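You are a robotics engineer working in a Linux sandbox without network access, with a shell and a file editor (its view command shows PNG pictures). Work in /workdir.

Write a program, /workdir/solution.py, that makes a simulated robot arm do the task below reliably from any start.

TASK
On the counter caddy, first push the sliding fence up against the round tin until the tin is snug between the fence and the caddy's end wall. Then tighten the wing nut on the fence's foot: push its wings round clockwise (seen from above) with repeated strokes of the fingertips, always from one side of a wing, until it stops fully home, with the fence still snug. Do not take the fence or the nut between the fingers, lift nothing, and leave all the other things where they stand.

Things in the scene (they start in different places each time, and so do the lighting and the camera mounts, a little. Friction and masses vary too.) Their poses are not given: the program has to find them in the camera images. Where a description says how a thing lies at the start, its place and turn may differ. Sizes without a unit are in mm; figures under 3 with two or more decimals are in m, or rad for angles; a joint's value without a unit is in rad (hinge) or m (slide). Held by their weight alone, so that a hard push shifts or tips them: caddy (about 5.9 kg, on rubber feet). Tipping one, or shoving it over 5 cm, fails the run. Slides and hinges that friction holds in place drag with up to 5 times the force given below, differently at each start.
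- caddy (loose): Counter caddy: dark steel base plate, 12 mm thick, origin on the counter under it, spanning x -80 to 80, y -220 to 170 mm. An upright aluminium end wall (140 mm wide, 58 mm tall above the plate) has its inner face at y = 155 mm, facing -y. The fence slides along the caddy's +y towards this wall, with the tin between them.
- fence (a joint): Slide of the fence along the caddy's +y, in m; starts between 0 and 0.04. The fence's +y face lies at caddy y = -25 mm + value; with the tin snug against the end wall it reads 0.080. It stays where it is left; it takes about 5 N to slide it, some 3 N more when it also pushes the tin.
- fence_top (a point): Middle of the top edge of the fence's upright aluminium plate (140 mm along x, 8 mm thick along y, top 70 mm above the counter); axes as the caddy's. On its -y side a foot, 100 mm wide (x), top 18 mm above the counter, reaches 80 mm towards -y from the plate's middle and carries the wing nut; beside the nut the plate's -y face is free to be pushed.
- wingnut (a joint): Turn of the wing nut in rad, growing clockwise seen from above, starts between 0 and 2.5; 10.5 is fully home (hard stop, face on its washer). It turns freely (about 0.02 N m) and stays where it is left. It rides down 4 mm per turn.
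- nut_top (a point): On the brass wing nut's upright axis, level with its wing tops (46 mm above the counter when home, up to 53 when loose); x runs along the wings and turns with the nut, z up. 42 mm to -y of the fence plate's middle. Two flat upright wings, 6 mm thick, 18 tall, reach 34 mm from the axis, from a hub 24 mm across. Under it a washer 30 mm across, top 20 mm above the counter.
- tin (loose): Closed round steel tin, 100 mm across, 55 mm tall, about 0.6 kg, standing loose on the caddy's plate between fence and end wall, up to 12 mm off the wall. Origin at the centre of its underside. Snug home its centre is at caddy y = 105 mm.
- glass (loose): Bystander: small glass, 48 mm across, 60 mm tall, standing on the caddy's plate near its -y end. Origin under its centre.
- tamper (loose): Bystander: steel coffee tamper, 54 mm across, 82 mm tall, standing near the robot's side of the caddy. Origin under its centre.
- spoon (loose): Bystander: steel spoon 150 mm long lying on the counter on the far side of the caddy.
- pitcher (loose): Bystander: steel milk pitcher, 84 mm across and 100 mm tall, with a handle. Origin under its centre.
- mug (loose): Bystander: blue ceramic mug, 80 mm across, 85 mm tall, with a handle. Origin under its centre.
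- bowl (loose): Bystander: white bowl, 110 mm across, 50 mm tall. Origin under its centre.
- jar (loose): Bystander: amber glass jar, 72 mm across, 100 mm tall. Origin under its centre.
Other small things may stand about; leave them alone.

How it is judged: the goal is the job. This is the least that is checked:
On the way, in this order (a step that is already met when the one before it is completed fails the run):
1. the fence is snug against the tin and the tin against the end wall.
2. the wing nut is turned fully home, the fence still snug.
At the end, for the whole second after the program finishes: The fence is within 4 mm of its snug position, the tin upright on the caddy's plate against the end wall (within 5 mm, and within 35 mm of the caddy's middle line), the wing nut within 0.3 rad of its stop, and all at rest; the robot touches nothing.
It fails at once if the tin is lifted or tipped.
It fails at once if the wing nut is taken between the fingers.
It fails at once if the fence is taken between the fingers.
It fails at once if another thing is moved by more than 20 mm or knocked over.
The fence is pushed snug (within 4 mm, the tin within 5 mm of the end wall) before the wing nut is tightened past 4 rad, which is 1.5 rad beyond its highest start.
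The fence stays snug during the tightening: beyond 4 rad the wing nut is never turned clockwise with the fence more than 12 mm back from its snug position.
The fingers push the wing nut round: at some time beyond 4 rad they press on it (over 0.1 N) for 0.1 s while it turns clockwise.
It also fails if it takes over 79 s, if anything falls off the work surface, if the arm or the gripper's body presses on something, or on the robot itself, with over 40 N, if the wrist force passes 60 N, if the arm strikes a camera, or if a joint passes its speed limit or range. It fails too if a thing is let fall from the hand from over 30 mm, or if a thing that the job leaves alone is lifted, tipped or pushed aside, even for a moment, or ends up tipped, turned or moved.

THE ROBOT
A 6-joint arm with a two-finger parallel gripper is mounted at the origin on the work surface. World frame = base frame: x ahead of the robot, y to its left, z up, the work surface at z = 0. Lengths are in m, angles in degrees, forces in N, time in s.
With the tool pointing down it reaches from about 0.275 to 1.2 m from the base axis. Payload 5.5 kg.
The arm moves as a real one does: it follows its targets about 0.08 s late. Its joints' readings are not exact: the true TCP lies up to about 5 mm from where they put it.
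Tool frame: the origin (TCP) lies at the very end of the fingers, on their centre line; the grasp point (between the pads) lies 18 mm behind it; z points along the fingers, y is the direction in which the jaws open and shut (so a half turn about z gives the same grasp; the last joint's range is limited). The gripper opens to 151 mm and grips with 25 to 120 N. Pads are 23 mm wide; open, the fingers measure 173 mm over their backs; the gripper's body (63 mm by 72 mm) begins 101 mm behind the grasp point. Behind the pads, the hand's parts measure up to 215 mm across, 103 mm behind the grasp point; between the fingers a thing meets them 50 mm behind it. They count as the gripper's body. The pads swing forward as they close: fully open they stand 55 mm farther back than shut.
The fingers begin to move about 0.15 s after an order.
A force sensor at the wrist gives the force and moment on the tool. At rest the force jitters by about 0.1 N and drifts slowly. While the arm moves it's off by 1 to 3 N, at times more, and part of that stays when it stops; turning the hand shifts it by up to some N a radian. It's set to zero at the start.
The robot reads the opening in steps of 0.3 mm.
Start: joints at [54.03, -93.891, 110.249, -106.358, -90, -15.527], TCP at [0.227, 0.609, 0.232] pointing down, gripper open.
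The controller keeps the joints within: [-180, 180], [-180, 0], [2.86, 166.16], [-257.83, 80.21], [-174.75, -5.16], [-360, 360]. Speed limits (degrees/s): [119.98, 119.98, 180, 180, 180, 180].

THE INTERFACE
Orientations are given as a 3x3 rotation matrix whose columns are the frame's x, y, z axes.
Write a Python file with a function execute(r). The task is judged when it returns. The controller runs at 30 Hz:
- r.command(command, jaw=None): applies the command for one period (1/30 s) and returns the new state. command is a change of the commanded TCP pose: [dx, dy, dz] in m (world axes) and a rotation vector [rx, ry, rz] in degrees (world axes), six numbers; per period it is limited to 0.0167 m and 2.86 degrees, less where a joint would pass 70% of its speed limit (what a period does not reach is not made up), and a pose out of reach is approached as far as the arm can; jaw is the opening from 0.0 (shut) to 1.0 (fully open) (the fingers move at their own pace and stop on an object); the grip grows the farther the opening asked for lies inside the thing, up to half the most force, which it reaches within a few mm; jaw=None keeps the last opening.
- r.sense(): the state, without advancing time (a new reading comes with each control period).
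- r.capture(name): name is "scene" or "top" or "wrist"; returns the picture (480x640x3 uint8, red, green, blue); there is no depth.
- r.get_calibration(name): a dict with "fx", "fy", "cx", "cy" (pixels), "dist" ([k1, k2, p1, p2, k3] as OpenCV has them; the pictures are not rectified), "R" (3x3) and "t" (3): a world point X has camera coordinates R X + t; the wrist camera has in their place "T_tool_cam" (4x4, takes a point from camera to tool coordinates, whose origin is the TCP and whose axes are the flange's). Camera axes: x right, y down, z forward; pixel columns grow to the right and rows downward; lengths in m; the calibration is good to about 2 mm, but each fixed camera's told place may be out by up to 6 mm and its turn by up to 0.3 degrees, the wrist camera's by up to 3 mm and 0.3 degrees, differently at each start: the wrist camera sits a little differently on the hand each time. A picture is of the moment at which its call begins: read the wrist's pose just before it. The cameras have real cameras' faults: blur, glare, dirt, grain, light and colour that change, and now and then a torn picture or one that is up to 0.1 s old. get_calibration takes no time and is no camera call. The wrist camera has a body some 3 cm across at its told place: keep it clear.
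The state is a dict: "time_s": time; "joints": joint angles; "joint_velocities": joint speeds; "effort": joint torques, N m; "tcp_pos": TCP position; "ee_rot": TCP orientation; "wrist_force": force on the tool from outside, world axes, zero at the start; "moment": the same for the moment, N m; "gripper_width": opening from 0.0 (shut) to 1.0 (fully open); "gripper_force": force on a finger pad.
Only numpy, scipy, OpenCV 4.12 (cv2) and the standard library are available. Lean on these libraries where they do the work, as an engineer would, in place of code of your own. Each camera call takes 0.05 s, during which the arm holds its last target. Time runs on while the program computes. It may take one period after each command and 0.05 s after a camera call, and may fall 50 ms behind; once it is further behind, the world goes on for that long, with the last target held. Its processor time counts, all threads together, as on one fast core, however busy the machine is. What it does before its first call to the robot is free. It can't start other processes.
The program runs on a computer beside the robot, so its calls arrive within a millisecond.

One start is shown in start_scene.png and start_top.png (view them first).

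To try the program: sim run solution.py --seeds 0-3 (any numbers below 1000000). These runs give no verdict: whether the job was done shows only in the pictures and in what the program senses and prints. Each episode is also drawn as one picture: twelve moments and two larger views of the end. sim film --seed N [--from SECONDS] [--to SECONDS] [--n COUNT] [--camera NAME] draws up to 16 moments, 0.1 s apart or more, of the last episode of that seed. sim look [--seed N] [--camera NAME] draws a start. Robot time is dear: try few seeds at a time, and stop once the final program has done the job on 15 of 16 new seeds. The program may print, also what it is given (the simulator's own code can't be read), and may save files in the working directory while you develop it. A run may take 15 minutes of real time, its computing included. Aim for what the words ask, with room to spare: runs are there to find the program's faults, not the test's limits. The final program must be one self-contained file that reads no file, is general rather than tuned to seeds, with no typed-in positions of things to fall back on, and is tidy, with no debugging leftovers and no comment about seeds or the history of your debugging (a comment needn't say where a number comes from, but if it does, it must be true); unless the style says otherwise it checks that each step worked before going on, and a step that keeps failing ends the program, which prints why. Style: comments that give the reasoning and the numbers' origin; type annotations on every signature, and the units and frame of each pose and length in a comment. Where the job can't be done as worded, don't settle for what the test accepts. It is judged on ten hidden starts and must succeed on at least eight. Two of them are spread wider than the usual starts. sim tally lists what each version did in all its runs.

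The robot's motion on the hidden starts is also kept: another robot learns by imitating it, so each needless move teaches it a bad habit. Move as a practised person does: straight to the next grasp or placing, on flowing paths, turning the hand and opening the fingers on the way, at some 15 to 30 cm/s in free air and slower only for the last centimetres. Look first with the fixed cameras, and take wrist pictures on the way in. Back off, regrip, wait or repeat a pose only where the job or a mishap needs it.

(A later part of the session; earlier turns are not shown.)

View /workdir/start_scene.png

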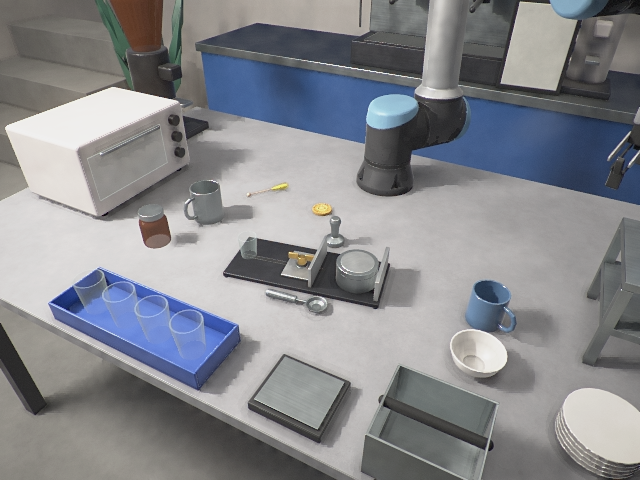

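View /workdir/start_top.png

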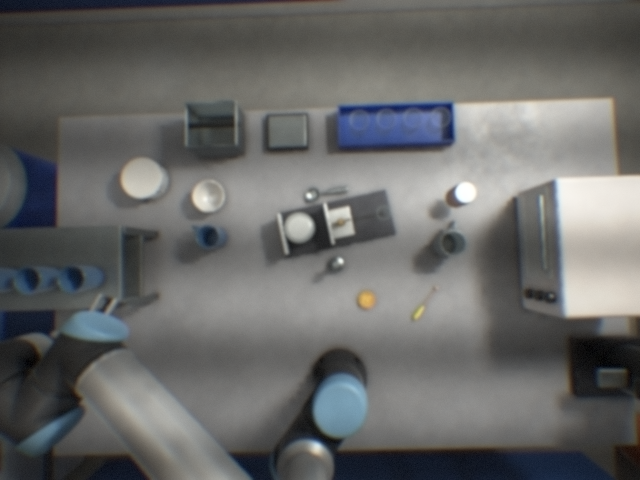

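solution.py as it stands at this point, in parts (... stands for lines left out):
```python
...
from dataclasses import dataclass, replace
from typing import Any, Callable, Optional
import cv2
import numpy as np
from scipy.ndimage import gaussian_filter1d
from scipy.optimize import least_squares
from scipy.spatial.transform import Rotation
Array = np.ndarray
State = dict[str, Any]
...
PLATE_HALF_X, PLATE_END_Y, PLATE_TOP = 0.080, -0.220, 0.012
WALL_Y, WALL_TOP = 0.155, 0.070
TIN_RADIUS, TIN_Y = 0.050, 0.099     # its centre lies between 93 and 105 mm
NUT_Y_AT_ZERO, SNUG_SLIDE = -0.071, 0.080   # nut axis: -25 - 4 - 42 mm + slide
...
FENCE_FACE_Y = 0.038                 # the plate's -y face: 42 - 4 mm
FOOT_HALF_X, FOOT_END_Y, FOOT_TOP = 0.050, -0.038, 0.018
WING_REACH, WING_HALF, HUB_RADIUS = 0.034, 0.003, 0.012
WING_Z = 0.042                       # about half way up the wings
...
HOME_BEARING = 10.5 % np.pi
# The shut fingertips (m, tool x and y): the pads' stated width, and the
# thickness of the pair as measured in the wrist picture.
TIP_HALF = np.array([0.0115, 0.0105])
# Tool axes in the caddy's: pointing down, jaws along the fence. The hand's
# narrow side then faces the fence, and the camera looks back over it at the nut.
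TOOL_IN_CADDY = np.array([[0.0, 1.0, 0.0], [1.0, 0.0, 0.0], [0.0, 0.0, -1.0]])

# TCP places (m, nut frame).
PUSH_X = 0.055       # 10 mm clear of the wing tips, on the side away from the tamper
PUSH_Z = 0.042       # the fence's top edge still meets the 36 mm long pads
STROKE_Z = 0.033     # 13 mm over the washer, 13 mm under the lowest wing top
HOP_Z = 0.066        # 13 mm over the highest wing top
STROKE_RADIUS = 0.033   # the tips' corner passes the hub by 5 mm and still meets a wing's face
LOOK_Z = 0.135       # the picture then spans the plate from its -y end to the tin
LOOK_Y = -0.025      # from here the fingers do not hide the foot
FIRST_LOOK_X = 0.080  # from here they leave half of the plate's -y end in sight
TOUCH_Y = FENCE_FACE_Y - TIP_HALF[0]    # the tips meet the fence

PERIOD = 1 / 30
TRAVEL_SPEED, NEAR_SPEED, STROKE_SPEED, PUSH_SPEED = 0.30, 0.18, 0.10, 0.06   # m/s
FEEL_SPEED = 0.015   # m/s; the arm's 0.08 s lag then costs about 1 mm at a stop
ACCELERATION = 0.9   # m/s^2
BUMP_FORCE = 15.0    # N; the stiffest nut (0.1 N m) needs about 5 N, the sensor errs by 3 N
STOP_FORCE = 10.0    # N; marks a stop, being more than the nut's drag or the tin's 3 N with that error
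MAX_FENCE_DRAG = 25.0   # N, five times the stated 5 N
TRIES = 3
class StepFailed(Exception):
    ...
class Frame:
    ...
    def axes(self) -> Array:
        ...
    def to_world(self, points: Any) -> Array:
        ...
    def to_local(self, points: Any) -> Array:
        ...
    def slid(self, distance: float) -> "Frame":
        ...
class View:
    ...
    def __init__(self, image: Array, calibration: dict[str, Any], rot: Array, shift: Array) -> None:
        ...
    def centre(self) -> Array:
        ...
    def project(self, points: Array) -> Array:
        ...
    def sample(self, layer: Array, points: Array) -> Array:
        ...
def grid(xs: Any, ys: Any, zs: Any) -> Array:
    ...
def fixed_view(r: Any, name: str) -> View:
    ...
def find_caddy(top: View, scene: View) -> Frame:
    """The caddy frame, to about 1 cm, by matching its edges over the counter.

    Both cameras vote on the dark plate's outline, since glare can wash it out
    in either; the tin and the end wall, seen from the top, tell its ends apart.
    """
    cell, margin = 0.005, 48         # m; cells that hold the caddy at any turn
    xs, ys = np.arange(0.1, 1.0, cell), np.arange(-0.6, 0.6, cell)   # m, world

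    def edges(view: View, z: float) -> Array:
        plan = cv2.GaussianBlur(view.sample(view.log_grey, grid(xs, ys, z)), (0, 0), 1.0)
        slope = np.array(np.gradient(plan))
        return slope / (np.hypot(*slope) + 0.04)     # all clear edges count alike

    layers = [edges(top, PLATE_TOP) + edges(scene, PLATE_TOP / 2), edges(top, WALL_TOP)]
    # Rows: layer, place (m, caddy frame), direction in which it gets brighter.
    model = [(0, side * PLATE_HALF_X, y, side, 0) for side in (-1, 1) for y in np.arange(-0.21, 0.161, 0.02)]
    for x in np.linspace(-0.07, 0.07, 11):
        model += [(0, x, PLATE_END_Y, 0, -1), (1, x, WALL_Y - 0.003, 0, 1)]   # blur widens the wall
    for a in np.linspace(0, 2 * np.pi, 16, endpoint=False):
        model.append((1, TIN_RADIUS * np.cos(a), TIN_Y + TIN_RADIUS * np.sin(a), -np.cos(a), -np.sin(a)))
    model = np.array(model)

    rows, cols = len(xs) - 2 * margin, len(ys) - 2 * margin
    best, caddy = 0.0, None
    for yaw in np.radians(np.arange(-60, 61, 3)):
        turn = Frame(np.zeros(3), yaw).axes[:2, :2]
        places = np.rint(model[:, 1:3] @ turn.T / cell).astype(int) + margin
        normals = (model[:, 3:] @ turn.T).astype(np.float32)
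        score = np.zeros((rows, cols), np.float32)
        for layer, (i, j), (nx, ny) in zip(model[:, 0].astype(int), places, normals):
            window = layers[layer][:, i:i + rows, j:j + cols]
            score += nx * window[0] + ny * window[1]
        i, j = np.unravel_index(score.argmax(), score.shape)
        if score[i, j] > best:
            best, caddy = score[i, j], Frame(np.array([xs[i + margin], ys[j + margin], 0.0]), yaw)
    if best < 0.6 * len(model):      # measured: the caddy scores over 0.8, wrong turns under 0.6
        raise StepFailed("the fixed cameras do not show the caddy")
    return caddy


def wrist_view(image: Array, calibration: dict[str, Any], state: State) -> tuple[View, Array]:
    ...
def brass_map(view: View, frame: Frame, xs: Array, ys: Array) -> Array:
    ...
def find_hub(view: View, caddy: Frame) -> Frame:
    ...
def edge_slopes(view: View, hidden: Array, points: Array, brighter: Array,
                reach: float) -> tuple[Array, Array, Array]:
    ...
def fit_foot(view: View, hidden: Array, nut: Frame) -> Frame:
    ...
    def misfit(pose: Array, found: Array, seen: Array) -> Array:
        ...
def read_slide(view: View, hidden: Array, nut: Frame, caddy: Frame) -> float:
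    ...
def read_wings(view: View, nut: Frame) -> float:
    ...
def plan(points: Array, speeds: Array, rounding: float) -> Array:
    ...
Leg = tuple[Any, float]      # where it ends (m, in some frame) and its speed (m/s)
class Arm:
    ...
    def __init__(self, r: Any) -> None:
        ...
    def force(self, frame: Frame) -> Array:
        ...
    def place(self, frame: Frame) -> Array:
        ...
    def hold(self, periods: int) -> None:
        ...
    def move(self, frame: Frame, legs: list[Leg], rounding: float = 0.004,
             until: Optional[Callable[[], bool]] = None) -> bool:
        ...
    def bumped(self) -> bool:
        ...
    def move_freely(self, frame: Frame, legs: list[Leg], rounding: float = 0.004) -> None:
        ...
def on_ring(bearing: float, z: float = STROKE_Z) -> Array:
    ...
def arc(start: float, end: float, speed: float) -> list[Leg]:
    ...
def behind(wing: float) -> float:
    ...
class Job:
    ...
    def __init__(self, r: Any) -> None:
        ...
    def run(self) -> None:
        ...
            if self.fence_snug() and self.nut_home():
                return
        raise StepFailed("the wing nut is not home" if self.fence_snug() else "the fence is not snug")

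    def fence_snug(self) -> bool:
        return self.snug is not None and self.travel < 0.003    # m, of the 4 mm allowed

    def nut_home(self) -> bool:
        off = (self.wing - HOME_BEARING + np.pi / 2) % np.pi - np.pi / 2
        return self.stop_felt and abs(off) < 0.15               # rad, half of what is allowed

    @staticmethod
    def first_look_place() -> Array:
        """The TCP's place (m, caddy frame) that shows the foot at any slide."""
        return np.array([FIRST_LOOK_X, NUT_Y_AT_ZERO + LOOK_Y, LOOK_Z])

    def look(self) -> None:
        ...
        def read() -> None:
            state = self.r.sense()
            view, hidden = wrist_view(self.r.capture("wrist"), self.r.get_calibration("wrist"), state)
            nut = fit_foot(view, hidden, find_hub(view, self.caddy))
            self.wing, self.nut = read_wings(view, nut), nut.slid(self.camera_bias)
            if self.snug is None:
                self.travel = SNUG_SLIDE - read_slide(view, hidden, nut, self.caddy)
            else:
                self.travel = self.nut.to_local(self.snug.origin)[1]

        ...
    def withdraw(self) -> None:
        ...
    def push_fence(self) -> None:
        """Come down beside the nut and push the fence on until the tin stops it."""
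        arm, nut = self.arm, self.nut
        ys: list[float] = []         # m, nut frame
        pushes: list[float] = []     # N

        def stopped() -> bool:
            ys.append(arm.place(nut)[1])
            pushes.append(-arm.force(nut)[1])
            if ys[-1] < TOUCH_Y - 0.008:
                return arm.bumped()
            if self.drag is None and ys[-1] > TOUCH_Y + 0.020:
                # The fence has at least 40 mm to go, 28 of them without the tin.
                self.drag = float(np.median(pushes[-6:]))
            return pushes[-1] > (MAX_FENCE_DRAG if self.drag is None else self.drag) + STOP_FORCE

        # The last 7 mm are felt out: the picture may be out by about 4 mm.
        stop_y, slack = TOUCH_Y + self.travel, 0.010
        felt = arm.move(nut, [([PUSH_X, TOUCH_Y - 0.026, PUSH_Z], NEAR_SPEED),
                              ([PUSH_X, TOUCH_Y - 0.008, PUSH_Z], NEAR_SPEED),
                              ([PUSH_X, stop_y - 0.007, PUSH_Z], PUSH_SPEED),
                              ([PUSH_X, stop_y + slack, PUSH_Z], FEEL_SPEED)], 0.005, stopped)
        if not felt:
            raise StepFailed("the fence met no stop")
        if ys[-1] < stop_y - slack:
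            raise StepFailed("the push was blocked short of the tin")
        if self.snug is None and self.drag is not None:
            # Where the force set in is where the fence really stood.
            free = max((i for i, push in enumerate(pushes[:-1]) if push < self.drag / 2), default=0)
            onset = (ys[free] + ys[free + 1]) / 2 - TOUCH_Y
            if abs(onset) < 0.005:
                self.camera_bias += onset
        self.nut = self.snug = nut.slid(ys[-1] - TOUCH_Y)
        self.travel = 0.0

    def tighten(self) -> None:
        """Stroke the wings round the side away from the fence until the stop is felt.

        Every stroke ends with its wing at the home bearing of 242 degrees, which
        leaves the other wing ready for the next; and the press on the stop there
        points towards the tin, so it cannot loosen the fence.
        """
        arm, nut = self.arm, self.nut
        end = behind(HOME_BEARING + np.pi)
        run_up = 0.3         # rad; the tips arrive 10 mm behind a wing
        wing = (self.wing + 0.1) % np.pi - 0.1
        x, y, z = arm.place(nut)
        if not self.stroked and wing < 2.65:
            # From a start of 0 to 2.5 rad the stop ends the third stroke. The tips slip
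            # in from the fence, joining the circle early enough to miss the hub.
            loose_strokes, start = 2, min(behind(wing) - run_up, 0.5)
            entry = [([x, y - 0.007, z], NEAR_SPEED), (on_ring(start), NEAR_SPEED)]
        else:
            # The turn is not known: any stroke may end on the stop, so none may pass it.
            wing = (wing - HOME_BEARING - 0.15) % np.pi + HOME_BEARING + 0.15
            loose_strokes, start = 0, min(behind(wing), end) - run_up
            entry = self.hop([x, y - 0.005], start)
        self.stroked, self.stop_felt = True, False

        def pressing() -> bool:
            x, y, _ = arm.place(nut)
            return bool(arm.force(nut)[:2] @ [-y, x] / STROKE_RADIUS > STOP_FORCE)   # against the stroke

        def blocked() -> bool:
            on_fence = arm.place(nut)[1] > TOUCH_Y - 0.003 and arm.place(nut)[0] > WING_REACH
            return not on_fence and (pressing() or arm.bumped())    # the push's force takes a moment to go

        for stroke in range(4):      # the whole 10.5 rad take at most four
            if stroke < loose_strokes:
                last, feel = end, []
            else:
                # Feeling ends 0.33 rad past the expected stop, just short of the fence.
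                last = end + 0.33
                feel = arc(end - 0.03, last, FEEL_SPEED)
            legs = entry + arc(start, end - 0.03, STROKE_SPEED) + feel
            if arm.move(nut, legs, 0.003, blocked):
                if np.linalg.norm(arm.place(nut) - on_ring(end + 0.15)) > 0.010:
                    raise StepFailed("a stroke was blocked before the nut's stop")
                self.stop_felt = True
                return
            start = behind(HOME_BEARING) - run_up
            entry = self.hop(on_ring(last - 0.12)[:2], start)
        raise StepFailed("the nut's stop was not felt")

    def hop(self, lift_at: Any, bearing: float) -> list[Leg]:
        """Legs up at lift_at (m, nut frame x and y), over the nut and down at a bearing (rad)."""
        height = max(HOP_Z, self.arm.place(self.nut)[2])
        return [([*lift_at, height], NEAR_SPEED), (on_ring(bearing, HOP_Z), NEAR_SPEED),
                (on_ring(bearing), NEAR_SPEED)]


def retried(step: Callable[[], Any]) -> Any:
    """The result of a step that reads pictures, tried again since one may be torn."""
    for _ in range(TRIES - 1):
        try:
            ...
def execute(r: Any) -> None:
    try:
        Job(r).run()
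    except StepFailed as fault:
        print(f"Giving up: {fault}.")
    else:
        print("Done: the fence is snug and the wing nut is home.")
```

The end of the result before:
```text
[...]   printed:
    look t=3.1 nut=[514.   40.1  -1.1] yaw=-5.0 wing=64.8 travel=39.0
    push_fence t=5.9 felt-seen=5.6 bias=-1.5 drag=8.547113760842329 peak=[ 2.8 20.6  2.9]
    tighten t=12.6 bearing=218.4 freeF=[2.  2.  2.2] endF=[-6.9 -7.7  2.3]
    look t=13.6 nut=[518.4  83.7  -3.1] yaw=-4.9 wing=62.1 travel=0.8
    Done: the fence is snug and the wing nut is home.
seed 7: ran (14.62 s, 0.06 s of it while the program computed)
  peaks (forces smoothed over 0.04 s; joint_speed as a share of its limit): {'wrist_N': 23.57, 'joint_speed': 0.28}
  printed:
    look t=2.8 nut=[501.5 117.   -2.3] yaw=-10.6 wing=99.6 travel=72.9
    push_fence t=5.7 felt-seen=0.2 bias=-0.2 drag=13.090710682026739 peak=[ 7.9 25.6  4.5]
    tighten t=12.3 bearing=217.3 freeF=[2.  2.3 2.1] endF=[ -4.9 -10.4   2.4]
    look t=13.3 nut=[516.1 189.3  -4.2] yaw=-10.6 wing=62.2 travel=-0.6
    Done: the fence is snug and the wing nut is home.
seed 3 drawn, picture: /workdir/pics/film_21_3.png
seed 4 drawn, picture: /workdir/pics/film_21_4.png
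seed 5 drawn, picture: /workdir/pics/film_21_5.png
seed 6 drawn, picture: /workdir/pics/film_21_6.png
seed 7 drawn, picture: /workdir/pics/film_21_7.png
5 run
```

```bash
cd /workdir; cat > t3.py <<'E'
import pickle,glob,cv2,numpy as np
import solution as S
from solution import *
T=[]
for f in sorted(glob.glob('d/r*.pkl')):
    p=pickle.load(open(f,'rb')); I=p['ims']; V=lambda i:View(i[2],i[3],i[3]['R'],i[3]['t'])
    c=find_caddy(V(I[0]),V(I[1])); out=''
    for mode in('log','lin'):
      for k in (2,3):
        v,h=wrist_view(I[k][2],I[k][3],I[k][1])
        if mode=='lin': v.log_grey=cv2.cvtColor(v.image,cv2.COLOR_RGB2GRAY).astype(np.float32)
        n=fit_foot(v,h,find_hub(v,c)); sn=Frame(*p['snug'])
        l=sn.to_local(n.origin)*1e3
        out+=f' | {mode} x{l[0]:5.1f} y{l[1]:5.1f} z{n.origin[2]*1e3:5.1f}'
        if k==2: out+=f' trav {80-read_slide(v,h,n,c)*1e3:.1f}'
        if mode=='log' and k==2:
            im=v.image.copy()
            for P in ([[-.05,-.038,.018],[.05,-.038,.018],[.05,.03,.018],[-.05,.03,.018]],[[-.08,-.149-read_slide(v,h,n,c),.012],[.08,-.149-read_slide(v,h,n,c),.012],[.08,.1,.012],[-.08,.1,.012]]):
                for q in v.project(n.to_world(P)): cv2.circle(im,tuple(np.rint(q).astype(int)),2,(255,0,0),-1)
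            T.append(cv2.resize(im[40:420,80:400],None,fx=1.2,fy=1.2))
    print(out)
while len(T)%5: T.append(T[0]*0)
cv2.imwrite('pics/w.png',np.vstack([np.hstack(T[i:i+5]) for i in range(0,len(T),5)])[...,::-1])
E
python3 t3.py
```

View /workdir/pics/w.png

```text
 | log x  0.0 y-60.3 z -4.2 trav 63.0 | log x -0.0 y  2.8 z -6.0 | lin x -0.1 y-60.2 z -5.1 trav 62.2 | lin x  0.1 y  3.0 z -6.7
 | log x -0.0 y-56.2 z -4.9 trav 56.8 | log x  0.8 y  1.6 z -6.7 | lin x -0.1 y-56.2 z -5.9 trav 56.2 | lin x  1.1 y  1.3 z -8.8
 | log x  0.0 y-44.6 z -1.1 trav 39.0 | log x  0.6 y  0.7 z -3.1 | lin x -0.1 y-44.5 z -1.6 trav 38.6 | lin x  0.7 y  0.8 z -3.3
 | log x  0.0 y-42.5 z -0.9 trav 43.3 | log x  0.1 y  2.1 z -2.5 | lin x -0.1 y-42.3 z -1.8 trav 42.6 | lin x  0.3 y  2.2 z -3.6
 | log x -0.0 y-73.1 z -2.3 trav 72.9 | log x  1.1 y  0.8 z -4.2 | lin x -0.1 y-73.0 z -3.2 trav 71.9 | lin x  1.3 y  0.4 z -6.1
```

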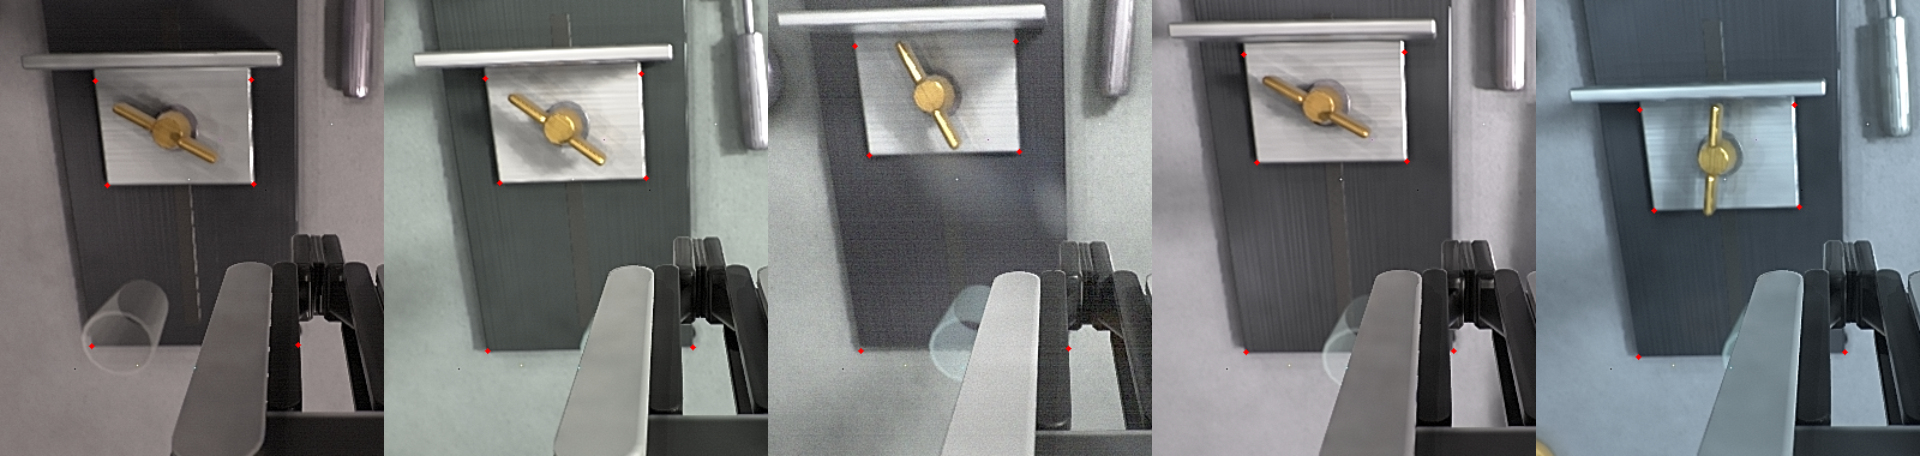

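```bash
cd /workdir; (cat solution.py; cat <<'E'
def execute(r):
    j=Job(r); a=j.arm; a.move_freely(j.caddy,[(j.first_look_place(),TRAVEL_SPEED)]); j.look(); n=j.nut
    zs=[]
    def t(): zs.append((a.place(n)[2],a.force(n)[2])); return zs[-1][1]>4
    a.move(n,[([.064,-.055,.024],.15),([.064,-.055,.004],.008)],.002,t)
    print('fit z',n.origin[2],'touch minus fit',[(round(z*1e3-12,1),round(f,1)) for z,f in zs[-3:]])
    a.move(n,[([.064,-.055,.04],.15)])
E
) > probe3.py; sim run probe3.py --seeds 3-5 | grep fit
```

```text
    fit z -0.0007992924861306201 touch minus fit [(np.float64(-0.7), np.float64(0.2)), (np.float64(-1.0), np.float64(-0.2)), (np.float64(-1.3), np.float64(8.5))]
    fit z -0.004943725822960897 touch minus fit [(np.float64(3.2), np.float64(-0.1)), (np.float64(2.9), np.float64(0.2)), (np.float64(2.8), np.float64(11.8))]
    fit z -0.004376080698148143 touch minus fit [(np.float64(2.7), np.float64(0.0)), (np.float64(2.4), np.float64(-0.3)), (np.float64(2.2), np.float64(10.0))]
```

```bash
cd /workdir; python3 - <<'E'
s=open('solution.py').read()
def rep(a,b):
    global s
    assert s.count(a)==1,a
    s=s.replace(a,b)
rep("np.arange(0.1, 1.0, cell), np.arange(-0.6, 0.6, cell)   # m, world","np.arange(0.1, 1.05, cell), np.arange(-0.6, 0.7, cell)   # m, world: the open counter")
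rep("    if best < 0.6 * len(model):      # measured: the caddy scores over 0.8, wrong turns under 0.6","    if best < 0.5 * len(model):      # in trials the caddy scored over 0.8 a point")
rep('''The caddy frame, to about 1 cm, by''','''The caddy frame, to 1 or 2 cm, by''')
a=s.index("        # The last 7 mm are felt out"); b=s.index("        if self.snug is None and self.drag is not None")
s=s[:a]+'''        # Feeling starts 7 mm early, as the picture may be out by about 4 mm. It may go
        # on well past: the plate's shadow can make the way look shorter than it is.
        stop_y = TOUCH_Y + self.travel
        legs = [([PUSH_X, TOUCH_Y - 0.030, HOP_Z], NEAR_SPEED), ([PUSH_X, TOUCH_Y - 0.020, PUSH_Z], NEAR_SPEED),
                ([PUSH_X, TOUCH_Y - 0.008, PUSH_Z], NEAR_SPEED), ([PUSH_X, stop_y - 0.007, PUSH_Z], PUSH_SPEED),
                ([PUSH_X, stop_y + 0.025, PUSH_Z], FEEL_SPEED)]
        if not arm.move(nut, legs, 0.005, stopped):
            raise StepFailed("the fence met no stop")
        if ys[-1] < stop_y - 0.008:
            raise StepFailed("the push was blocked before the fence was snug")
'''+s[b:]
rep("            if abs(onset) < 0.005:\n","            if abs(onset) < 0.005:       # m; more is not a camera error\n")
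a=s.index("    def tighten"); b=s.index("    def hop")
s=s[:a]+'''    def tighten(self) -> None:
        """Stroke the wings round the side away from the fence until the stop is felt.

        Every stroke ends with its wing at the home bearing of 242 degrees, which
        leaves the other wing ready for the next; and the press on the stop there
        points towards the tin, so it cannot loosen the fence.
        """
        arm, nut = self.arm, self.nut
        end = behind(HOME_BEARING + np.pi)
        loose_strokes, start, entry = self.first_stroke(end)
        self.stroked, self.stop_felt = True, False

        def blocked() -> bool:
            x, y, _ = arm.place(nut)
            if x > WING_REACH and y > TOUCH_Y - 0.003:
                return False         # still coming off the fence after the push
            against = arm.force(nut)[:2] @ [-y, x] / np.hypot(x, y)     # N, anticlockwise
            return (arm.place(nut)[2] < PUSH_Z and against > STOP_FORCE) or arm.bumped()

        for stroke in range(4):      # the whole 10.5 rad take at most four
            last = end - 0.03        # rad, 1 mm short of the stop
            legs = entry + arc(start, last, STROKE_SPEED)
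            if stroke >= loose_strokes:
                # The tips give a few mm under load; 0.33 rad on they are 2 mm from the fence.
                legs += arc(last, end + 0.33, FEEL_SPEED)
                last = end + 0.33
            if arm.move(nut, legs, 0.003, blocked):
                if np.linalg.norm(arm.place(nut) - on_ring(end + 0.15)) > 0.010:
                    raise StepFailed("a stroke was blocked before the nut's stop")
                self.stop_felt = True
                return
            start = behind(HOME_BEARING) - RUN_UP
            entry = self.hop(on_ring(last - 0.12)[:2], start)    # easing 4 mm off the wing
        raise StepFailed("the nut's stop was not felt")

    def first_stroke(self, end: float) -> tuple[int, float, list[Leg]]:
        """How to begin strokes that end at the TCP bearing end (rad).

        Returns how many strokes cannot reach the stop, the bearing (rad) at which
        the first one starts, and the legs (nut frame) that lead there.
        """
        x, y, z = self.arm.place(self.nut)
        wing = (self.wing + 0.1) % np.pi - 0.1
        if not self.stroked and wing < 2.65:
            # From a start of 0 to 2.5 rad the stop ends the third stroke. The tips slip in
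            # from the push, joining the circle where they miss both the fence and the hub.
            start = float(np.clip(behind(wing) - RUN_UP, -0.72, 0.5))
            return 2, start, [([x, y - 0.007, z], NEAR_SPEED), (on_ring(start), NEAR_SPEED)]
        # The turn is not known and any stroke may meet the stop, so take the wing that
        # has no home bearing to pass on its way.
        wing = (wing - HOME_BEARING - 0.15) % np.pi + HOME_BEARING + 0.15
        start = min(behind(wing), end) - RUN_UP
        return 0, start, self.hop([x, y - 0.005], start)

'''+s[b:]
rep('''            x, y, _ = arm.place(nut)
            if x > WING''','''            x, y, z = arm.place(nut)
            if x > WING''')
rep("(arm.place(nut)[2] < PUSH_Z and against > STOP_FORCE) or arm.bumped()","bool(z < PUSH_Z and against > STOP_FORCE) or arm.bumped()")
rep("LOOK_Z = 0.135 ","RUN_UP = 0.3         # rad; a stroke starts 10 mm behind its wing\nLOOK_Z = 0.135 ")
rep("# TCP places (m, nut frame).","# TCP places (m unless stated, nut frame).")
open('solution.py','w').write(s)
E
sh mk.sh
# fault A: first round of strokes passes above the wings on stroke 2 and gives up; fault B: false fence-slip reading + wing misread
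(cat dev.py; cat <<'E'
_t0=Job.tighten; _n=[0]
def _ti(self):
    _n[0]+=1
    if _n[0]==1:
        ls,st,en=self.first_stroke(3.65); self.stroked=True
        self.arm.move(self.nut,en+arc(st,2.9,STROKE_SPEED),.003)
        self.snug=self.snug.slid(0.004)
        raise StepFailed('injected')
    _t0(self)
Job.tighten=_ti
E
) > fault.py; sim run fault.py --seeds 8-9
```

```text
seed 8: ran (20.75 s, 0.07 s of it while the program computed)
  peaks (forces smoothed over 0.04 s; joint_speed as a share of its limit): {'wrist_N': 23.02, 'joint_speed': 0.28}
  printed:
    look t=2.9 nut=[612.2 163.6  -7. ] yaw=11.7 wing=13.4 travel=65.7
    push_fence t=6.0 felt-seen=3.0 bias=-0.6 drag=12.469888420388571 peak=[ 6.4 23.6  6.6]
    Setback: injected.
    look t=8.6 nut=[600.4 229.8  -7.9] yaw=11.8 wing=12.5 travel=5.5
    push_fence t=10.2 felt-seen=-3.6 bias=-0.6 drag=12.469888420388571 peak=[ 2.4 23.3  1.5]
    tighten t=18.4 bearing=214.1 freeF=[2.1 1.9 2.2] endF=[ -3.9 -10.7   0.8]
    look t=19.4 nut=[600.3 230.   -7.7] yaw=11.7 wing=62.9 travel=1.7
    Done: the fence is snug and the wing nut is home.
seed 9: ran (20.33 s, 0.05 s of it while the program computed)
  peaks (forces smoothed over 0.04 s; joint_speed as a share of its limit): {'wrist_N': 18.41, 'joint_speed': 0.29}
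  printed:
    look t=3.4 nut=[563.9 -35.   -2. ] yaw=11.2 wing=27.5 travel=49.3
    push_fence t=5.7 felt-seen=-2.0 bias=-1.8 drag=6.111838075629432 peak=[ 3.7 16.1 10.2]
    Setback: injected.
    look t=8.2 nut=[554.8  12.4  -3.5] yaw=11.4 wing=13.0 travel=3.1
    push_fence t=9.8 felt-seen=-4.0 bias=-1.8 drag=6.111838075629432 peak=[ 1.6 19.   7.7]
    tighten t=18.0 bearing=215.2 freeF=[2.1 2.4 2.4] endF=[-3.8 -9.8 -1.1]
    look t=19.0 nut=[554.7  12.6  -3.2] yaw=11.4 wing=61.8 travel=-1.2
    Done: the fence is snug and the wing nut is home.
seed 8 drawn, picture: /workdir/pics/film_26_8.png
seed 9 drawn, picture: /workdir/pics/film_26_9.png
2 run
```

```bash
cd /workdir; python3 - <<'E'
import pickle,glob,numpy as np
from solution import *
np.set_printoptions(suppress=True,linewidth=150)
for f in sorted(glob.glob('d/r*.pkl'))[-2:]:
    p=pickle.load(open(f,'rb')); sn=Frame(*p['snug']); L=p['log']
    if sn.origin[1]<.1:
        L=L[(L[:,0]>3.9)&(L[:,0]<6.1)][::2]
        print(np.c_[L[:,0],sn.to_local(L[:,1:4])*1e3,L[:,4:]@sn.axes].round(1))
E
```

```text
[[  3.9  66.2 -70.1  91.1   0.1   0.2  -0.1]
 [  4.   61.9 -63.1  82.4   0.4   0.4  -0.3]
 [  4.1  57.9 -56.2  73.7  -0.7   0.8  -0.4]
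 [  4.1  55.5 -50.3  64.5  -0.8   0.3   0.3]
 [  4.2  54.7 -45.6  54.8  -0.3   0.8  -1. ]
 [  4.3  54.3 -41.2  47.7   0.2  -0.6  -1.9]
 [  4.3  54.2 -35.8  44.3  -0.3   0.4  -1.1]
 [  4.4  54.3 -30.1  43.4  -0.3   1.   -0.6]
 [  4.5  54.5 -25.7  43.4   0.2   0.6  -0.2]
 [  4.5  54.6 -22.   43.6  -0.2  -6.8  -3.6]
 [  4.6  54.6 -18.2  43.6   0.5  -6.   -3.9]
 [  4.7  54.7 -14.2  43.6   0.4  -6.1  -3.7]
 [  4.7  54.7 -10.3  43.6   0.8  -6.7  -4.1]
 [  4.8  54.7  -6.3  43.6   1.   -6.2  -4.2]
 [  4.9  54.7  -2.3  43.6   1.5  -5.9  -4.3]
 [  4.9  54.8   1.7  43.6   1.2  -5.8  -4.5]
 [  5.   54.8   5.7  43.6   1.8  -6.2  -5. ]
 [  5.1  54.8   9.7  43.6   2.   -5.9  -5.2]
 [  5.1  54.9  13.7  43.6   1.9  -6.   -5.1]
 [  5.2  54.9  17.6  43.6   2.2  -5.2  -5.2]
 [  5.3  54.9  20.4  43.6   2.6  -5.2  -5.3]
 [  5.3  54.9  21.8  43.6   2.6  -5.8  -5.2]
 [  5.4  54.9  22.8  43.6   2.9  -5.9  -5.4]
 [  5.5  54.9  23.8  43.6   2.8  -6.6  -5.7]
 [  5.5  55.   24.8  43.6   2.8  -6.6  -5.5]
 [  5.6  55.   25.7  43.6   3.   -6.4  -5.7]
 [  5.7  55.   26.3  43.7   3.3 -16.2  -9.5]
 [  5.7  55.   26.1  43.7   3.   -8.4  -7.7]
 [  5.8  55.   25.2  43.6   0.2   1.3  -0.2]
 [  5.9  54.4  22.1  43.5   1.    0.1   0. ]
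 [  5.9  51.5  19.   42.5   1.4  -0.1   0.7]
 [  6.   45.2  16.6  40.2   0.7  -0.1   0.4]
 [  6.1  37.6  14.6  37.3  -0.9  -0.3  -0.8]]
```

```bash
cd /workdir; python3 - <<'E'
s=open('solution.py').read()
def rep(a,b):
    global s
    assert s.count(a)==1,a
    s=s.replace(a,b)
rep("        if self.snug is None and self.drag is not None:\n","        if self.drag is not None:\n")
rep('''            self.wing, self.nut = read_wings(view, nut), nut.slid(self.camera_bias)
''','''            self.wing = read_wings(view, nut)
            # The picture and the arm (z = 0) each know the counter's height to a few mm: average them.
            self.nut = replace(nut, origin=nut.origin * [1.0, 1.0, 0.5]).slid(self.camera_bias)
''')
rep('''        Job(r).run()
''','''        job = Job(r)
        job.run()
''')
rep('''        print("Done: the fence is snug and the wing nut is home.")''','''        print(f"Done: both stops were felt; the last picture has the fence {1000 * job.travel:+.1f} mm "
              f"from snug and the wings {job.wing_error():+.2f} rad from home.")''')
rep('''    def nut_home(self) -> bool:
        off = (self.wing - HOME_BEARING + np.pi / 2) % np.pi - np.pi / 2
        return self.stop_felt and abs(off) < 0.15               # rad, half of what is allowed
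''','''    def wing_error(self) -> float:
        """How far (rad) the wings were last seen past their home bearing."""
        return (self.wing - HOME_BEARING + np.pi / 2) % np.pi - np.pi / 2

    def nut_home(self) -> bool:
        return self.stop_felt and abs(self.wing_error()) < 0.15     # rad, half of what is allowed
''')
open('solution.py','w').write(s)
E
sed -n '20,70p;265,520p' solution.py; sim run solution.py --seeds 1000-1007
```

```text
from scipy.ndimage import gaussian_filter1d
from scipy.optimize import least_squares
from scipy.spatial.transform import Rotation

Array = np.ndarray
State = dict[str, Any]

# The caddy, from the task's description (m, caddy frame).
PLATE_HALF_X, PLATE_END_Y, PLATE_TOP = 0.080, -0.220, 0.012
WALL_Y, WALL_TOP = 0.155, 0.070
TIN_RADIUS, TIN_Y = 0.050, 0.099     # its centre lies between 93 and 105 mm
NUT_Y_AT_ZERO, SNUG_SLIDE = -0.071, 0.080   # nut axis: -25 - 4 - 42 mm + slide
# The fence and the nut, from the same description (m, nut frame).
FENCE_FACE_Y = 0.038                 # the plate's -y face: 42 - 4 mm
FOOT_HALF_X, FOOT_END_Y, FOOT_TOP = 0.050, -0.038, 0.018
WING_REACH, WING_HALF, HUB_RADIUS = 0.034, 0.003, 0.012
WING_Z = 0.042                       # about half way up the wings
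# The wings' bearing equals the nut's turn modulo pi (measured at the stop), so
# at the home turn of 10.5 rad they lie at 62 and 242 degrees.
HOME_BEARING = 10.5 % np.pi

# The shut fingertips (m, tool x and y): the pads' stated width, and the
# thickness of the pair as measured in the wrist picture.
TIP_HALF = np.array([0.0115, 0.0105])
# Tool axes in the caddy's: pointing down, jaws along the fence. The hand's
# narrow side then faces the fence, and the camera looks back over it at the nut.
TOOL_IN_CADDY = np.array([[0.0, 1.0, 0.0], [1.0, 0.0, 0.0], [0.0, 0.0, -1.0]])

# TCP places (m unless stated, nut frame).
PUSH_X = 0.055       # 10 mm clear of the wing tips, on the side away from the tamper
PUSH_Z = 0.042       # the fence's top edge still meets the 36 mm long pads
STROKE_Z = 0.033     # 13 mm over the washer, 13 mm under the lowest wing top
HOP_Z = 0.066        # 13 mm over the highest wing top
STROKE_RADIUS = 0.033   # the tips' corner passes the hub by 5 mm and still meets a wing's face
RUN_UP = 0.3         # rad; a stroke starts 10 mm behind its wing
LOOK_Z = 0.135       # the picture then spans the plate from its -y end to the tin
LOOK_Y = -0.025      # from here the fingers do not hide the foot
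FIRST_LOOK_X = 0.080  # from here they leave half of the plate's -y end in sight
TOUCH_Y = FENCE_FACE_Y - TIP_HALF[0]    # the tips meet the fence

PERIOD = 1 / 30
TRAVEL_SPEED, NEAR_SPEED, STROKE_SPEED, PUSH_SPEED = 0.30, 0.18, 0.10, 0.06   # m/s
FEEL_SPEED = 0.015   # m/s; the arm's 0.08 s lag then costs about 1 mm at a stop
ACCELERATION = 0.9   # m/s^2
BUMP_FORCE = 15.0    # N; the stiffest nut (0.1 N m) needs about 5 N, the sensor errs by 3 N
STOP_FORCE = 10.0    # N; marks a stop, being more than the nut's drag or the tin's 3 N with that error
MAX_FENCE_DRAG = 25.0   # N, five times the stated 5 N
TRIES = 3


class StepFailed(Exception):
        points, directions = nut.to_world(places), brighter @ nut.axes.T
        offsets, slopes, seen = edge_slopes(view, hidden, points, directions, reach)
        found = points + offsets[slopes.argmax(axis=1), None] * directions
        fit = least_squares(misfit, [*nut.origin, nut.yaw], loss=loss,
                            x_scale=[1, 1, 1, 20], ftol=1e-3, args=(found, seen))
        nut = Frame(fit.x[:3], fit.x[3])
    if np.sum(np.abs(fit.fun) < 2) < len(model) / 3:
        raise StepFailed("the fence's foot does not match the wrist picture")
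    return nut


def read_slide(view: View, hidden: Array, nut: Frame, caddy: Frame) -> float:
    """The fence's slide (m), from the nut's distance to the plate's -y end."""
    xs = np.linspace(-0.072, 0.072, 25)
    end_y = nut.to_local(caddy.to_world([0.0, PLATE_END_Y, 0.0]))[1]
    points = nut.to_world(grid(xs, end_y, PLATE_TOP))
    offsets, slopes, seen = edge_slopes(view, hidden, points, np.tile(-nut.axes[:, 1], (len(xs), 1)), 0.030)
    if seen.sum() < 3:
        raise StepFailed("the wrist camera does not show the plate's end")
    # Summed across the plate, its straight end outweighs the curves of the glass.
    end_y -= offsets[slopes[seen].sum(axis=0).argmax()]
    return float(PLATE_END_Y - NUT_Y_AT_ZERO - end_y)


def read_wings(view: View, nut: Frame) -> float:
    """The wings' bearing (rad, modulo pi): the line through the brass outside the hub."""
    span = np.arange(-0.04, 0.04, 0.0007)    # m, nut frame
    points = grid(span, span, 0.0)[..., :2]
    radius = np.linalg.norm(points, axis=-1)
    wings = points[(brass_map(view, nut, span, span) > 0.5) & (radius > 0.019) & (radius < WING_REACH + 0.003)]
    if len(wings) < 80:                      # each wing covers about 180 cells
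        raise StepFailed("the wrist camera does not show the nut's wings")
    dx, dy = cv2.fitLine(wings.astype(np.float32) * 1000, cv2.DIST_HUBER, 0, 0.01, 0.01).ravel()[:2]
    return float(np.arctan2(-dy, dx) % np.pi)


# ------------------------------------------------------------------ moving

def plan(points: Array, speeds: Array, rounding: float) -> Array:
    """TCP targets, one per period, along a polyline (m) from rest to rest.

    speeds (m/s) limits each leg; corners are rounded over about rounding (m).
    """
    marks = np.append(0.0, np.cumsum(np.linalg.norm(np.diff(points, axis=0), axis=1)))
    run, step = np.linspace(0.0, marks[-1], int(marks[-1] / 0.0005) + 3, retstep=True)
    path = np.column_stack([np.interp(run, marks, axis) for axis in points.T])
    # Mirroring the path through its ends keeps them in place under the smoothing.
    pad = int(4 * rounding / step) + 1
    path = np.pad(path, ((pad, pad), (0, 0)), mode="reflect", reflect_type="odd")
    path = gaussian_filter1d(path, rounding / step, axis=0)[pad:-pad]
    leg = np.clip(np.searchsorted(marks, run) - 1, 0, len(speeds) - 1)
    run = np.append(0.0, np.cumsum(np.linalg.norm(np.diff(path, axis=0), axis=1) + 1e-9))
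    bend = np.linalg.norm(np.gradient(np.gradient(path, run, axis=0), run, axis=0), axis=1)
    square = np.minimum(speeds[leg] ** 2, ACCELERATION / (bend + 1e-6))
    square[[0, -1]] = 0.0
    gain = 2 * ACCELERATION * run            # v^2 changes by at most 2 a s
    square = np.minimum(np.minimum.accumulate(square - gain) + gain,
                        np.minimum.accumulate((square + gain)[::-1])[::-1] - gain)
    speed = np.sqrt(np.maximum(square, 1e-10))
    clock = np.append(0.0, np.cumsum(2 * np.diff(run) / (speed[1:] + speed[:-1])))
    ticks = np.linspace(0.0, clock[-1], int(np.ceil(clock[-1] / PERIOD)) + 1)[1:]
    return np.column_stack([np.interp(ticks, clock, axis) for axis in path.T])


Leg = tuple[Any, float]      # where it ends (m, in some frame) and its speed (m/s)


class Arm:
    """Keeps the commanded TCP pose (world) and moves it along paths, fingers shut."""

    def __init__(self, r: Any) -> None:
        self.r = r
        self.state = r.sense()
        self.target = np.array(self.state["tcp_pos"])
        self.target_rot = np.array(self.state["ee_rot"])
        self.force_zero = np.zeros(3)

    def force(self, frame: Frame) -> Array:
        """The force on the fingers (N, in frame's axes)."""
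        return (self.state["wrist_force"] - self.force_zero) @ frame.axes

    def place(self, frame: Frame) -> Array:
        """Where the TCP is (m, in frame)."""
        return frame.to_local(self.state["tcp_pos"])

    def hold(self, periods: int) -> None:
        for _ in range(periods):
            self.state = self.r.command(np.zeros(6), 0.0)

    def move(self, frame: Frame, legs: list[Leg], rounding: float = 0.004,
             until: Optional[Callable[[], bool]] = None) -> bool:
        """Follow legs (in frame), squaring the hand to frame on the way.

        Returns whether until() ended the move early.
        """
        points = np.vstack([self.target, frame.to_world([end for end, _ in legs])])
        targets = plan(points, np.array([speed for _, speed in legs]), rounding)
        turn = Rotation.from_matrix(frame.axes @ TOOL_IN_CADDY @ self.target_rot.T).as_rotvec()
        # The turn is eased over the move's first 80 %, and kept under the controller's 2.86 degrees a period.
        phase = np.clip(np.linspace(0.0, 1.25, len(targets) + 1), 0.0, 1.0)
        shares = np.minimum(np.diff(phase ** 2 * (3 - 2 * phase)), 0.045 / (np.linalg.norm(turn) + 1e-9))
        for target, share in zip(targets, shares):
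            self.state = self.r.command(np.append(target - self.target, np.degrees(turn * share)), 0.0)
            self.target = target
            self.target_rot = Rotation.from_rotvec(turn * share).as_matrix() @ self.target_rot
            if until is not None and until():
                # The target runs ahead of the arm; take it back, or the force would go on rising.
                back = self.state["tcp_pos"] - self.target
                self.state = self.r.command(np.append(back, np.zeros(3)), 0.0)
                self.target = self.target + back
                return True
        return False

    def bumped(self) -> bool:
        """Whether the fingers meet more resistance than a loose nut gives."""
        return bool(np.linalg.norm(self.state["wrist_force"] - self.force_zero) > BUMP_FORCE)

    def move_freely(self, frame: Frame, legs: list[Leg], rounding: float = 0.004) -> None:
        """A move (in frame) that a bump ends as a failure."""
        if self.move(frame, legs, rounding, self.bumped):
            raise StepFailed("the fingers bumped into something")


# ------------------------------------------------------------------ the job

def on_ring(bearing: float, z: float = STROKE_Z) -> Array:
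    """The TCP's place (m, nut frame) at a bearing (rad) on the strokes' circle."""
    return np.array([STROKE_RADIUS * np.cos(bearing), -STROKE_RADIUS * np.sin(bearing), z])


def arc(start: float, end: float, speed: float) -> list[Leg]:
    """Legs (nut frame) along the circle from one bearing (rad) to another."""
    return [(on_ring(b), speed) for b in np.linspace(start, end, int((end - start) / 0.1) + 2)[1:]]


def behind(wing: float) -> float:
    """The TCP's bearing (rad) when the tips touch the back of a wing at this bearing."""
    gap = WING_HALF + TIP_HALF @ np.abs([np.cos(wing), np.sin(wing)])
    return float(wing - np.arcsin(gap / STROKE_RADIUS))


class Job:
    """The steps of the task, and what has been learnt about the scene so far."""

    def __init__(self, r: Any) -> None:
        self.r, self.arm = r, Arm(r)
        self.caddy = retried(lambda: find_caddy(fixed_view(r, "top"), fixed_view(r, "scene")))
        self.nut = self.caddy.slid(NUT_Y_AT_ZERO)   # the nut frame as last seen or felt
        self.wing = 0.0                 # rad, the wings' bearing as last seen
        self.travel = 0.0               # m, the fence's way to snug as last seen
        self.snug: Optional[Frame] = None   # the nut frame with the fence snug, once felt
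        self.drag: Optional[float] = None   # N, the fence's sliding force, once felt
        self.camera_bias = 0.0          # m along y, the fence as felt less as seen
        self.stroked = False            # the nut may have left its starting range
        self.stop_felt = False

    def run(self) -> None:
        """Look, do what is still to be done, and withdraw to look again."""
        self.arm.move_freely(self.caddy, [(self.first_look_place(), TRAVEL_SPEED)])
        self.look()
        for _ in range(TRIES):
            try:
                if not self.fence_snug():
                    self.push_fence()
                if not self.nut_home():
                    self.tighten()
            except StepFailed as fault:
                print(f"Setback: {fault}.")
            self.withdraw()
            self.look()
            if self.fence_snug() and self.nut_home():
                return
        raise StepFailed("the wing nut is not home" if self.fence_snug() else "the fence is not snug")

    def fence_snug(self) -> bool:
        return self.snug is not None and self.travel < 0.003    # m, of the 4 mm allowed

    def wing_error(self) -> float:
        """How far (rad) the wings were last seen past their home bearing."""
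        return (self.wing - HOME_BEARING + np.pi / 2) % np.pi - np.pi / 2

    def nut_home(self) -> bool:
        return self.stop_felt and abs(self.wing_error()) < 0.15     # rad, half of what is allowed

    @staticmethod
    def first_look_place() -> Array:
        """The TCP's place (m, caddy frame) that shows the foot at any slide."""
        return np.array([FIRST_LOOK_X, NUT_Y_AT_ZERO + LOOK_Y, LOOK_Z])

    def look(self) -> None:
        """Place the nut, its wings and the fence from a wrist picture."""
        def read() -> None:
            state = self.r.sense()
            view, hidden = wrist_view(self.r.capture("wrist"), self.r.get_calibration("wrist"), state)
            nut = fit_foot(view, hidden, find_hub(view, self.caddy))
            self.wing = read_wings(view, nut)
            # The picture and the arm (z = 0) each know the counter's height to a few mm: average them.
            self.nut = replace(nut, origin=nut.origin * [1.0, 1.0, 0.5]).slid(self.camera_bias)
            if self.snug is None:
                self.travel = SNUG_SLIDE - read_slide(view, hidden, nut, self.caddy)
            else:
                self.travel = self.nut.to_local(self.snug.origin)[1]

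        self.arm.hold(4)     # the arm is 0.08 s late, and a picture may be 0.1 s old
        self.arm.force_zero = np.array(self.arm.state["wrist_force"])
        retried(read)

    def withdraw(self) -> None:
        """Ease off whatever the tips touch and rise to where the camera shows the foot."""
        frame = self.snug or self.nut
        x, y, z = self.arm.place(frame)
        legs = [([x, y - 0.005, z + 0.005], NEAR_SPEED), ([x, y - 0.005, max(z + 0.010, HOP_Z)], NEAR_SPEED)]
        if self.snug is None:
            legs.append((frame.to_local(self.caddy.to_world(self.first_look_place())), NEAR_SPEED))
        else:
            legs.append(([x, LOOK_Y, LOOK_Z], NEAR_SPEED))
        self.arm.move(frame, legs)

    def push_fence(self) -> None:
        """Come down beside the nut and push the fence on until the tin stops it."""
        arm, nut = self.arm, self.nut
        ys: list[float] = []         # m, nut frame
        pushes: list[float] = []     # N

        def stopped() -> bool:
            ys.append(arm.place(nut)[1])
            pushes.append(-arm.force(nut)[1])
            if ys[-1] < TOUCH_Y - 0.008:
                return arm.bumped()
            if self.drag is None and ys[-1] > TOUCH_Y + 0.020:
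                # The fence has at least 40 mm to go, 28 of them without the tin.
                self.drag = float(np.median(pushes[-6:]))
            return pushes[-1] > (MAX_FENCE_DRAG if self.drag is None else self.drag) + STOP_FORCE

        # Feeling starts 7 mm early, as the picture may be out by about 4 mm. It may go
        # on well past: the plate's shadow can make the way look shorter than it is.
        stop_y = TOUCH_Y + self.travel
        legs = [([PUSH_X, TOUCH_Y - 0.030, HOP_Z], NEAR_SPEED), ([PUSH_X, TOUCH_Y - 0.020, PUSH_Z], NEAR_SPEED),
                ([PUSH_X, TOUCH_Y - 0.008, PUSH_Z], NEAR_SPEED), ([PUSH_X, stop_y - 0.007, PUSH_Z], PUSH_SPEED),
                ([PUSH_X, stop_y + 0.025, PUSH_Z], FEEL_SPEED)]
        if not arm.move(nut, legs, 0.005, stopped):
            raise StepFailed("the fence met no stop")
        if ys[-1] < stop_y - 0.008:
            raise StepFailed("the push was blocked before the fence was snug")
        if self.drag is not None:
            # Where the force set in is where the fence really stood.
            free = max((i for i, push in enumerate(pushes[:-1]) if push < self.drag / 2), default=0)
            onset = (ys[free] + ys[free + 1]) / 2 - TOUCH_Y
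            if abs(onset) < 0.005:       # m; more is not a camera error
                self.camera_bias += onset
        self.nut = self.snug = nut.slid(ys[-1] - TOUCH_Y)
        self.travel = 0.0

    def tighten(self) -> None:
        """Stroke the wings round the side away from the fence until the stop is felt.

seed 1000: ran (15.43 s)
  peaks (forces smoothed over 0.04 s; joint_speed as a share of its limit): {'wrist_N': 22.63, 'joint_speed': 0.35}
  printed:
    Done: both stops were felt; the last picture has the fence +0.7 mm from snug and the wings +0.00 rad from home.
seed 1001: ran (15.78 s)
  peaks (forces smoothed over 0.04 s; joint_speed as a share of its limit): {'wrist_N': 19.91, 'joint_speed': 0.32}
  printed:
    Setback: the fence met no stop.
    Setback: the fence met no stop.
    Giving up: the wrist camera does not show the wing nut.
seed 1002: ran (19.88 s)
  peaks (forces smoothed over 0.04 s; joint_speed as a share of its limit): {'wrist_N': 22.38, 'joint_speed': 0.31}
  printed:
    Setback: the fence met no stop.
    Done: both stops were felt; the last picture has the fence +0.4 mm from snug and the wings +0.01 rad from home.
seed 1003: ran (16.13 s)
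  peaks (forces smoothed over 0.04 s; joint_speed as a share of its limit): {'wrist_N': 23.71, 'joint_speed': 0.34}
  printed:
    Done: both stops were felt; the last picture has the fence +0.5 mm from snug and the wings +0.03 rad from home.
seed 1004: ran (14.77 s)
  peaks (forces smoothed over 0.04 s; joint_speed as a share of its limit): {'wrist_N': 16.75, 'joint_speed': 0.29}
  printed:
    Done: both stops were felt; the last picture has the fence -0.4 mm from snug and the wings -0.00 rad from home.
seed 1005: ran (15.65 s)
  peaks (forces smoothed over 0.04 s; joint_speed as a share of its limit): {'wrist_N': 21.05, 'joint_speed': 0.27}
  printed:
    Setback: the fence met no stop.
    Setback: the fence met no stop.
    Giving up: the wrist camera does not show the wing nut.
seed 1006: ran (15.17 s)
  peaks (forces smoothed over 0.04 s; joint_speed as a share of its limit): {'wrist_N': 21.24, 'joint_speed': 0.32}
  printed:
    Done: both stops were felt; the last picture has the fence +0.1 mm from snug and the wings -0.00 rad from home.
seed 1007: ran (17.48 s)
  peaks (forces smoothed over 0.04 s; joint_speed as a share of its limit): {'wrist_N': 25.41, 'joint_speed': 0.32}
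  printed:
    Setback: the push was blocked before the fence was snug.
    Done: both stops were felt; the last picture has the fence +1.3 mm from snug and the wings +0.01 rad from home.
seed 1000 drawn, picture: /workdir/pics/film_34_1000.png
seed 1001 drawn, picture: /workdir/pics/film_34_1001.png
seed 1002 drawn, picture: /workdir/pics/film_34_1002.png
seed 1003 drawn, picture: /workdir/pics/film_34_1003.png
seed 1004 drawn, picture: /workdir/pics/film_34_1004.png
seed 1005 drawn, picture: /workdir/pics/film_34_1005.png
seed 1006 drawn, picture: /workdir/pics/film_34_1006.png
seed 1007 drawn, picture: /workdir/pics/film_34_1007.png
8 run
```

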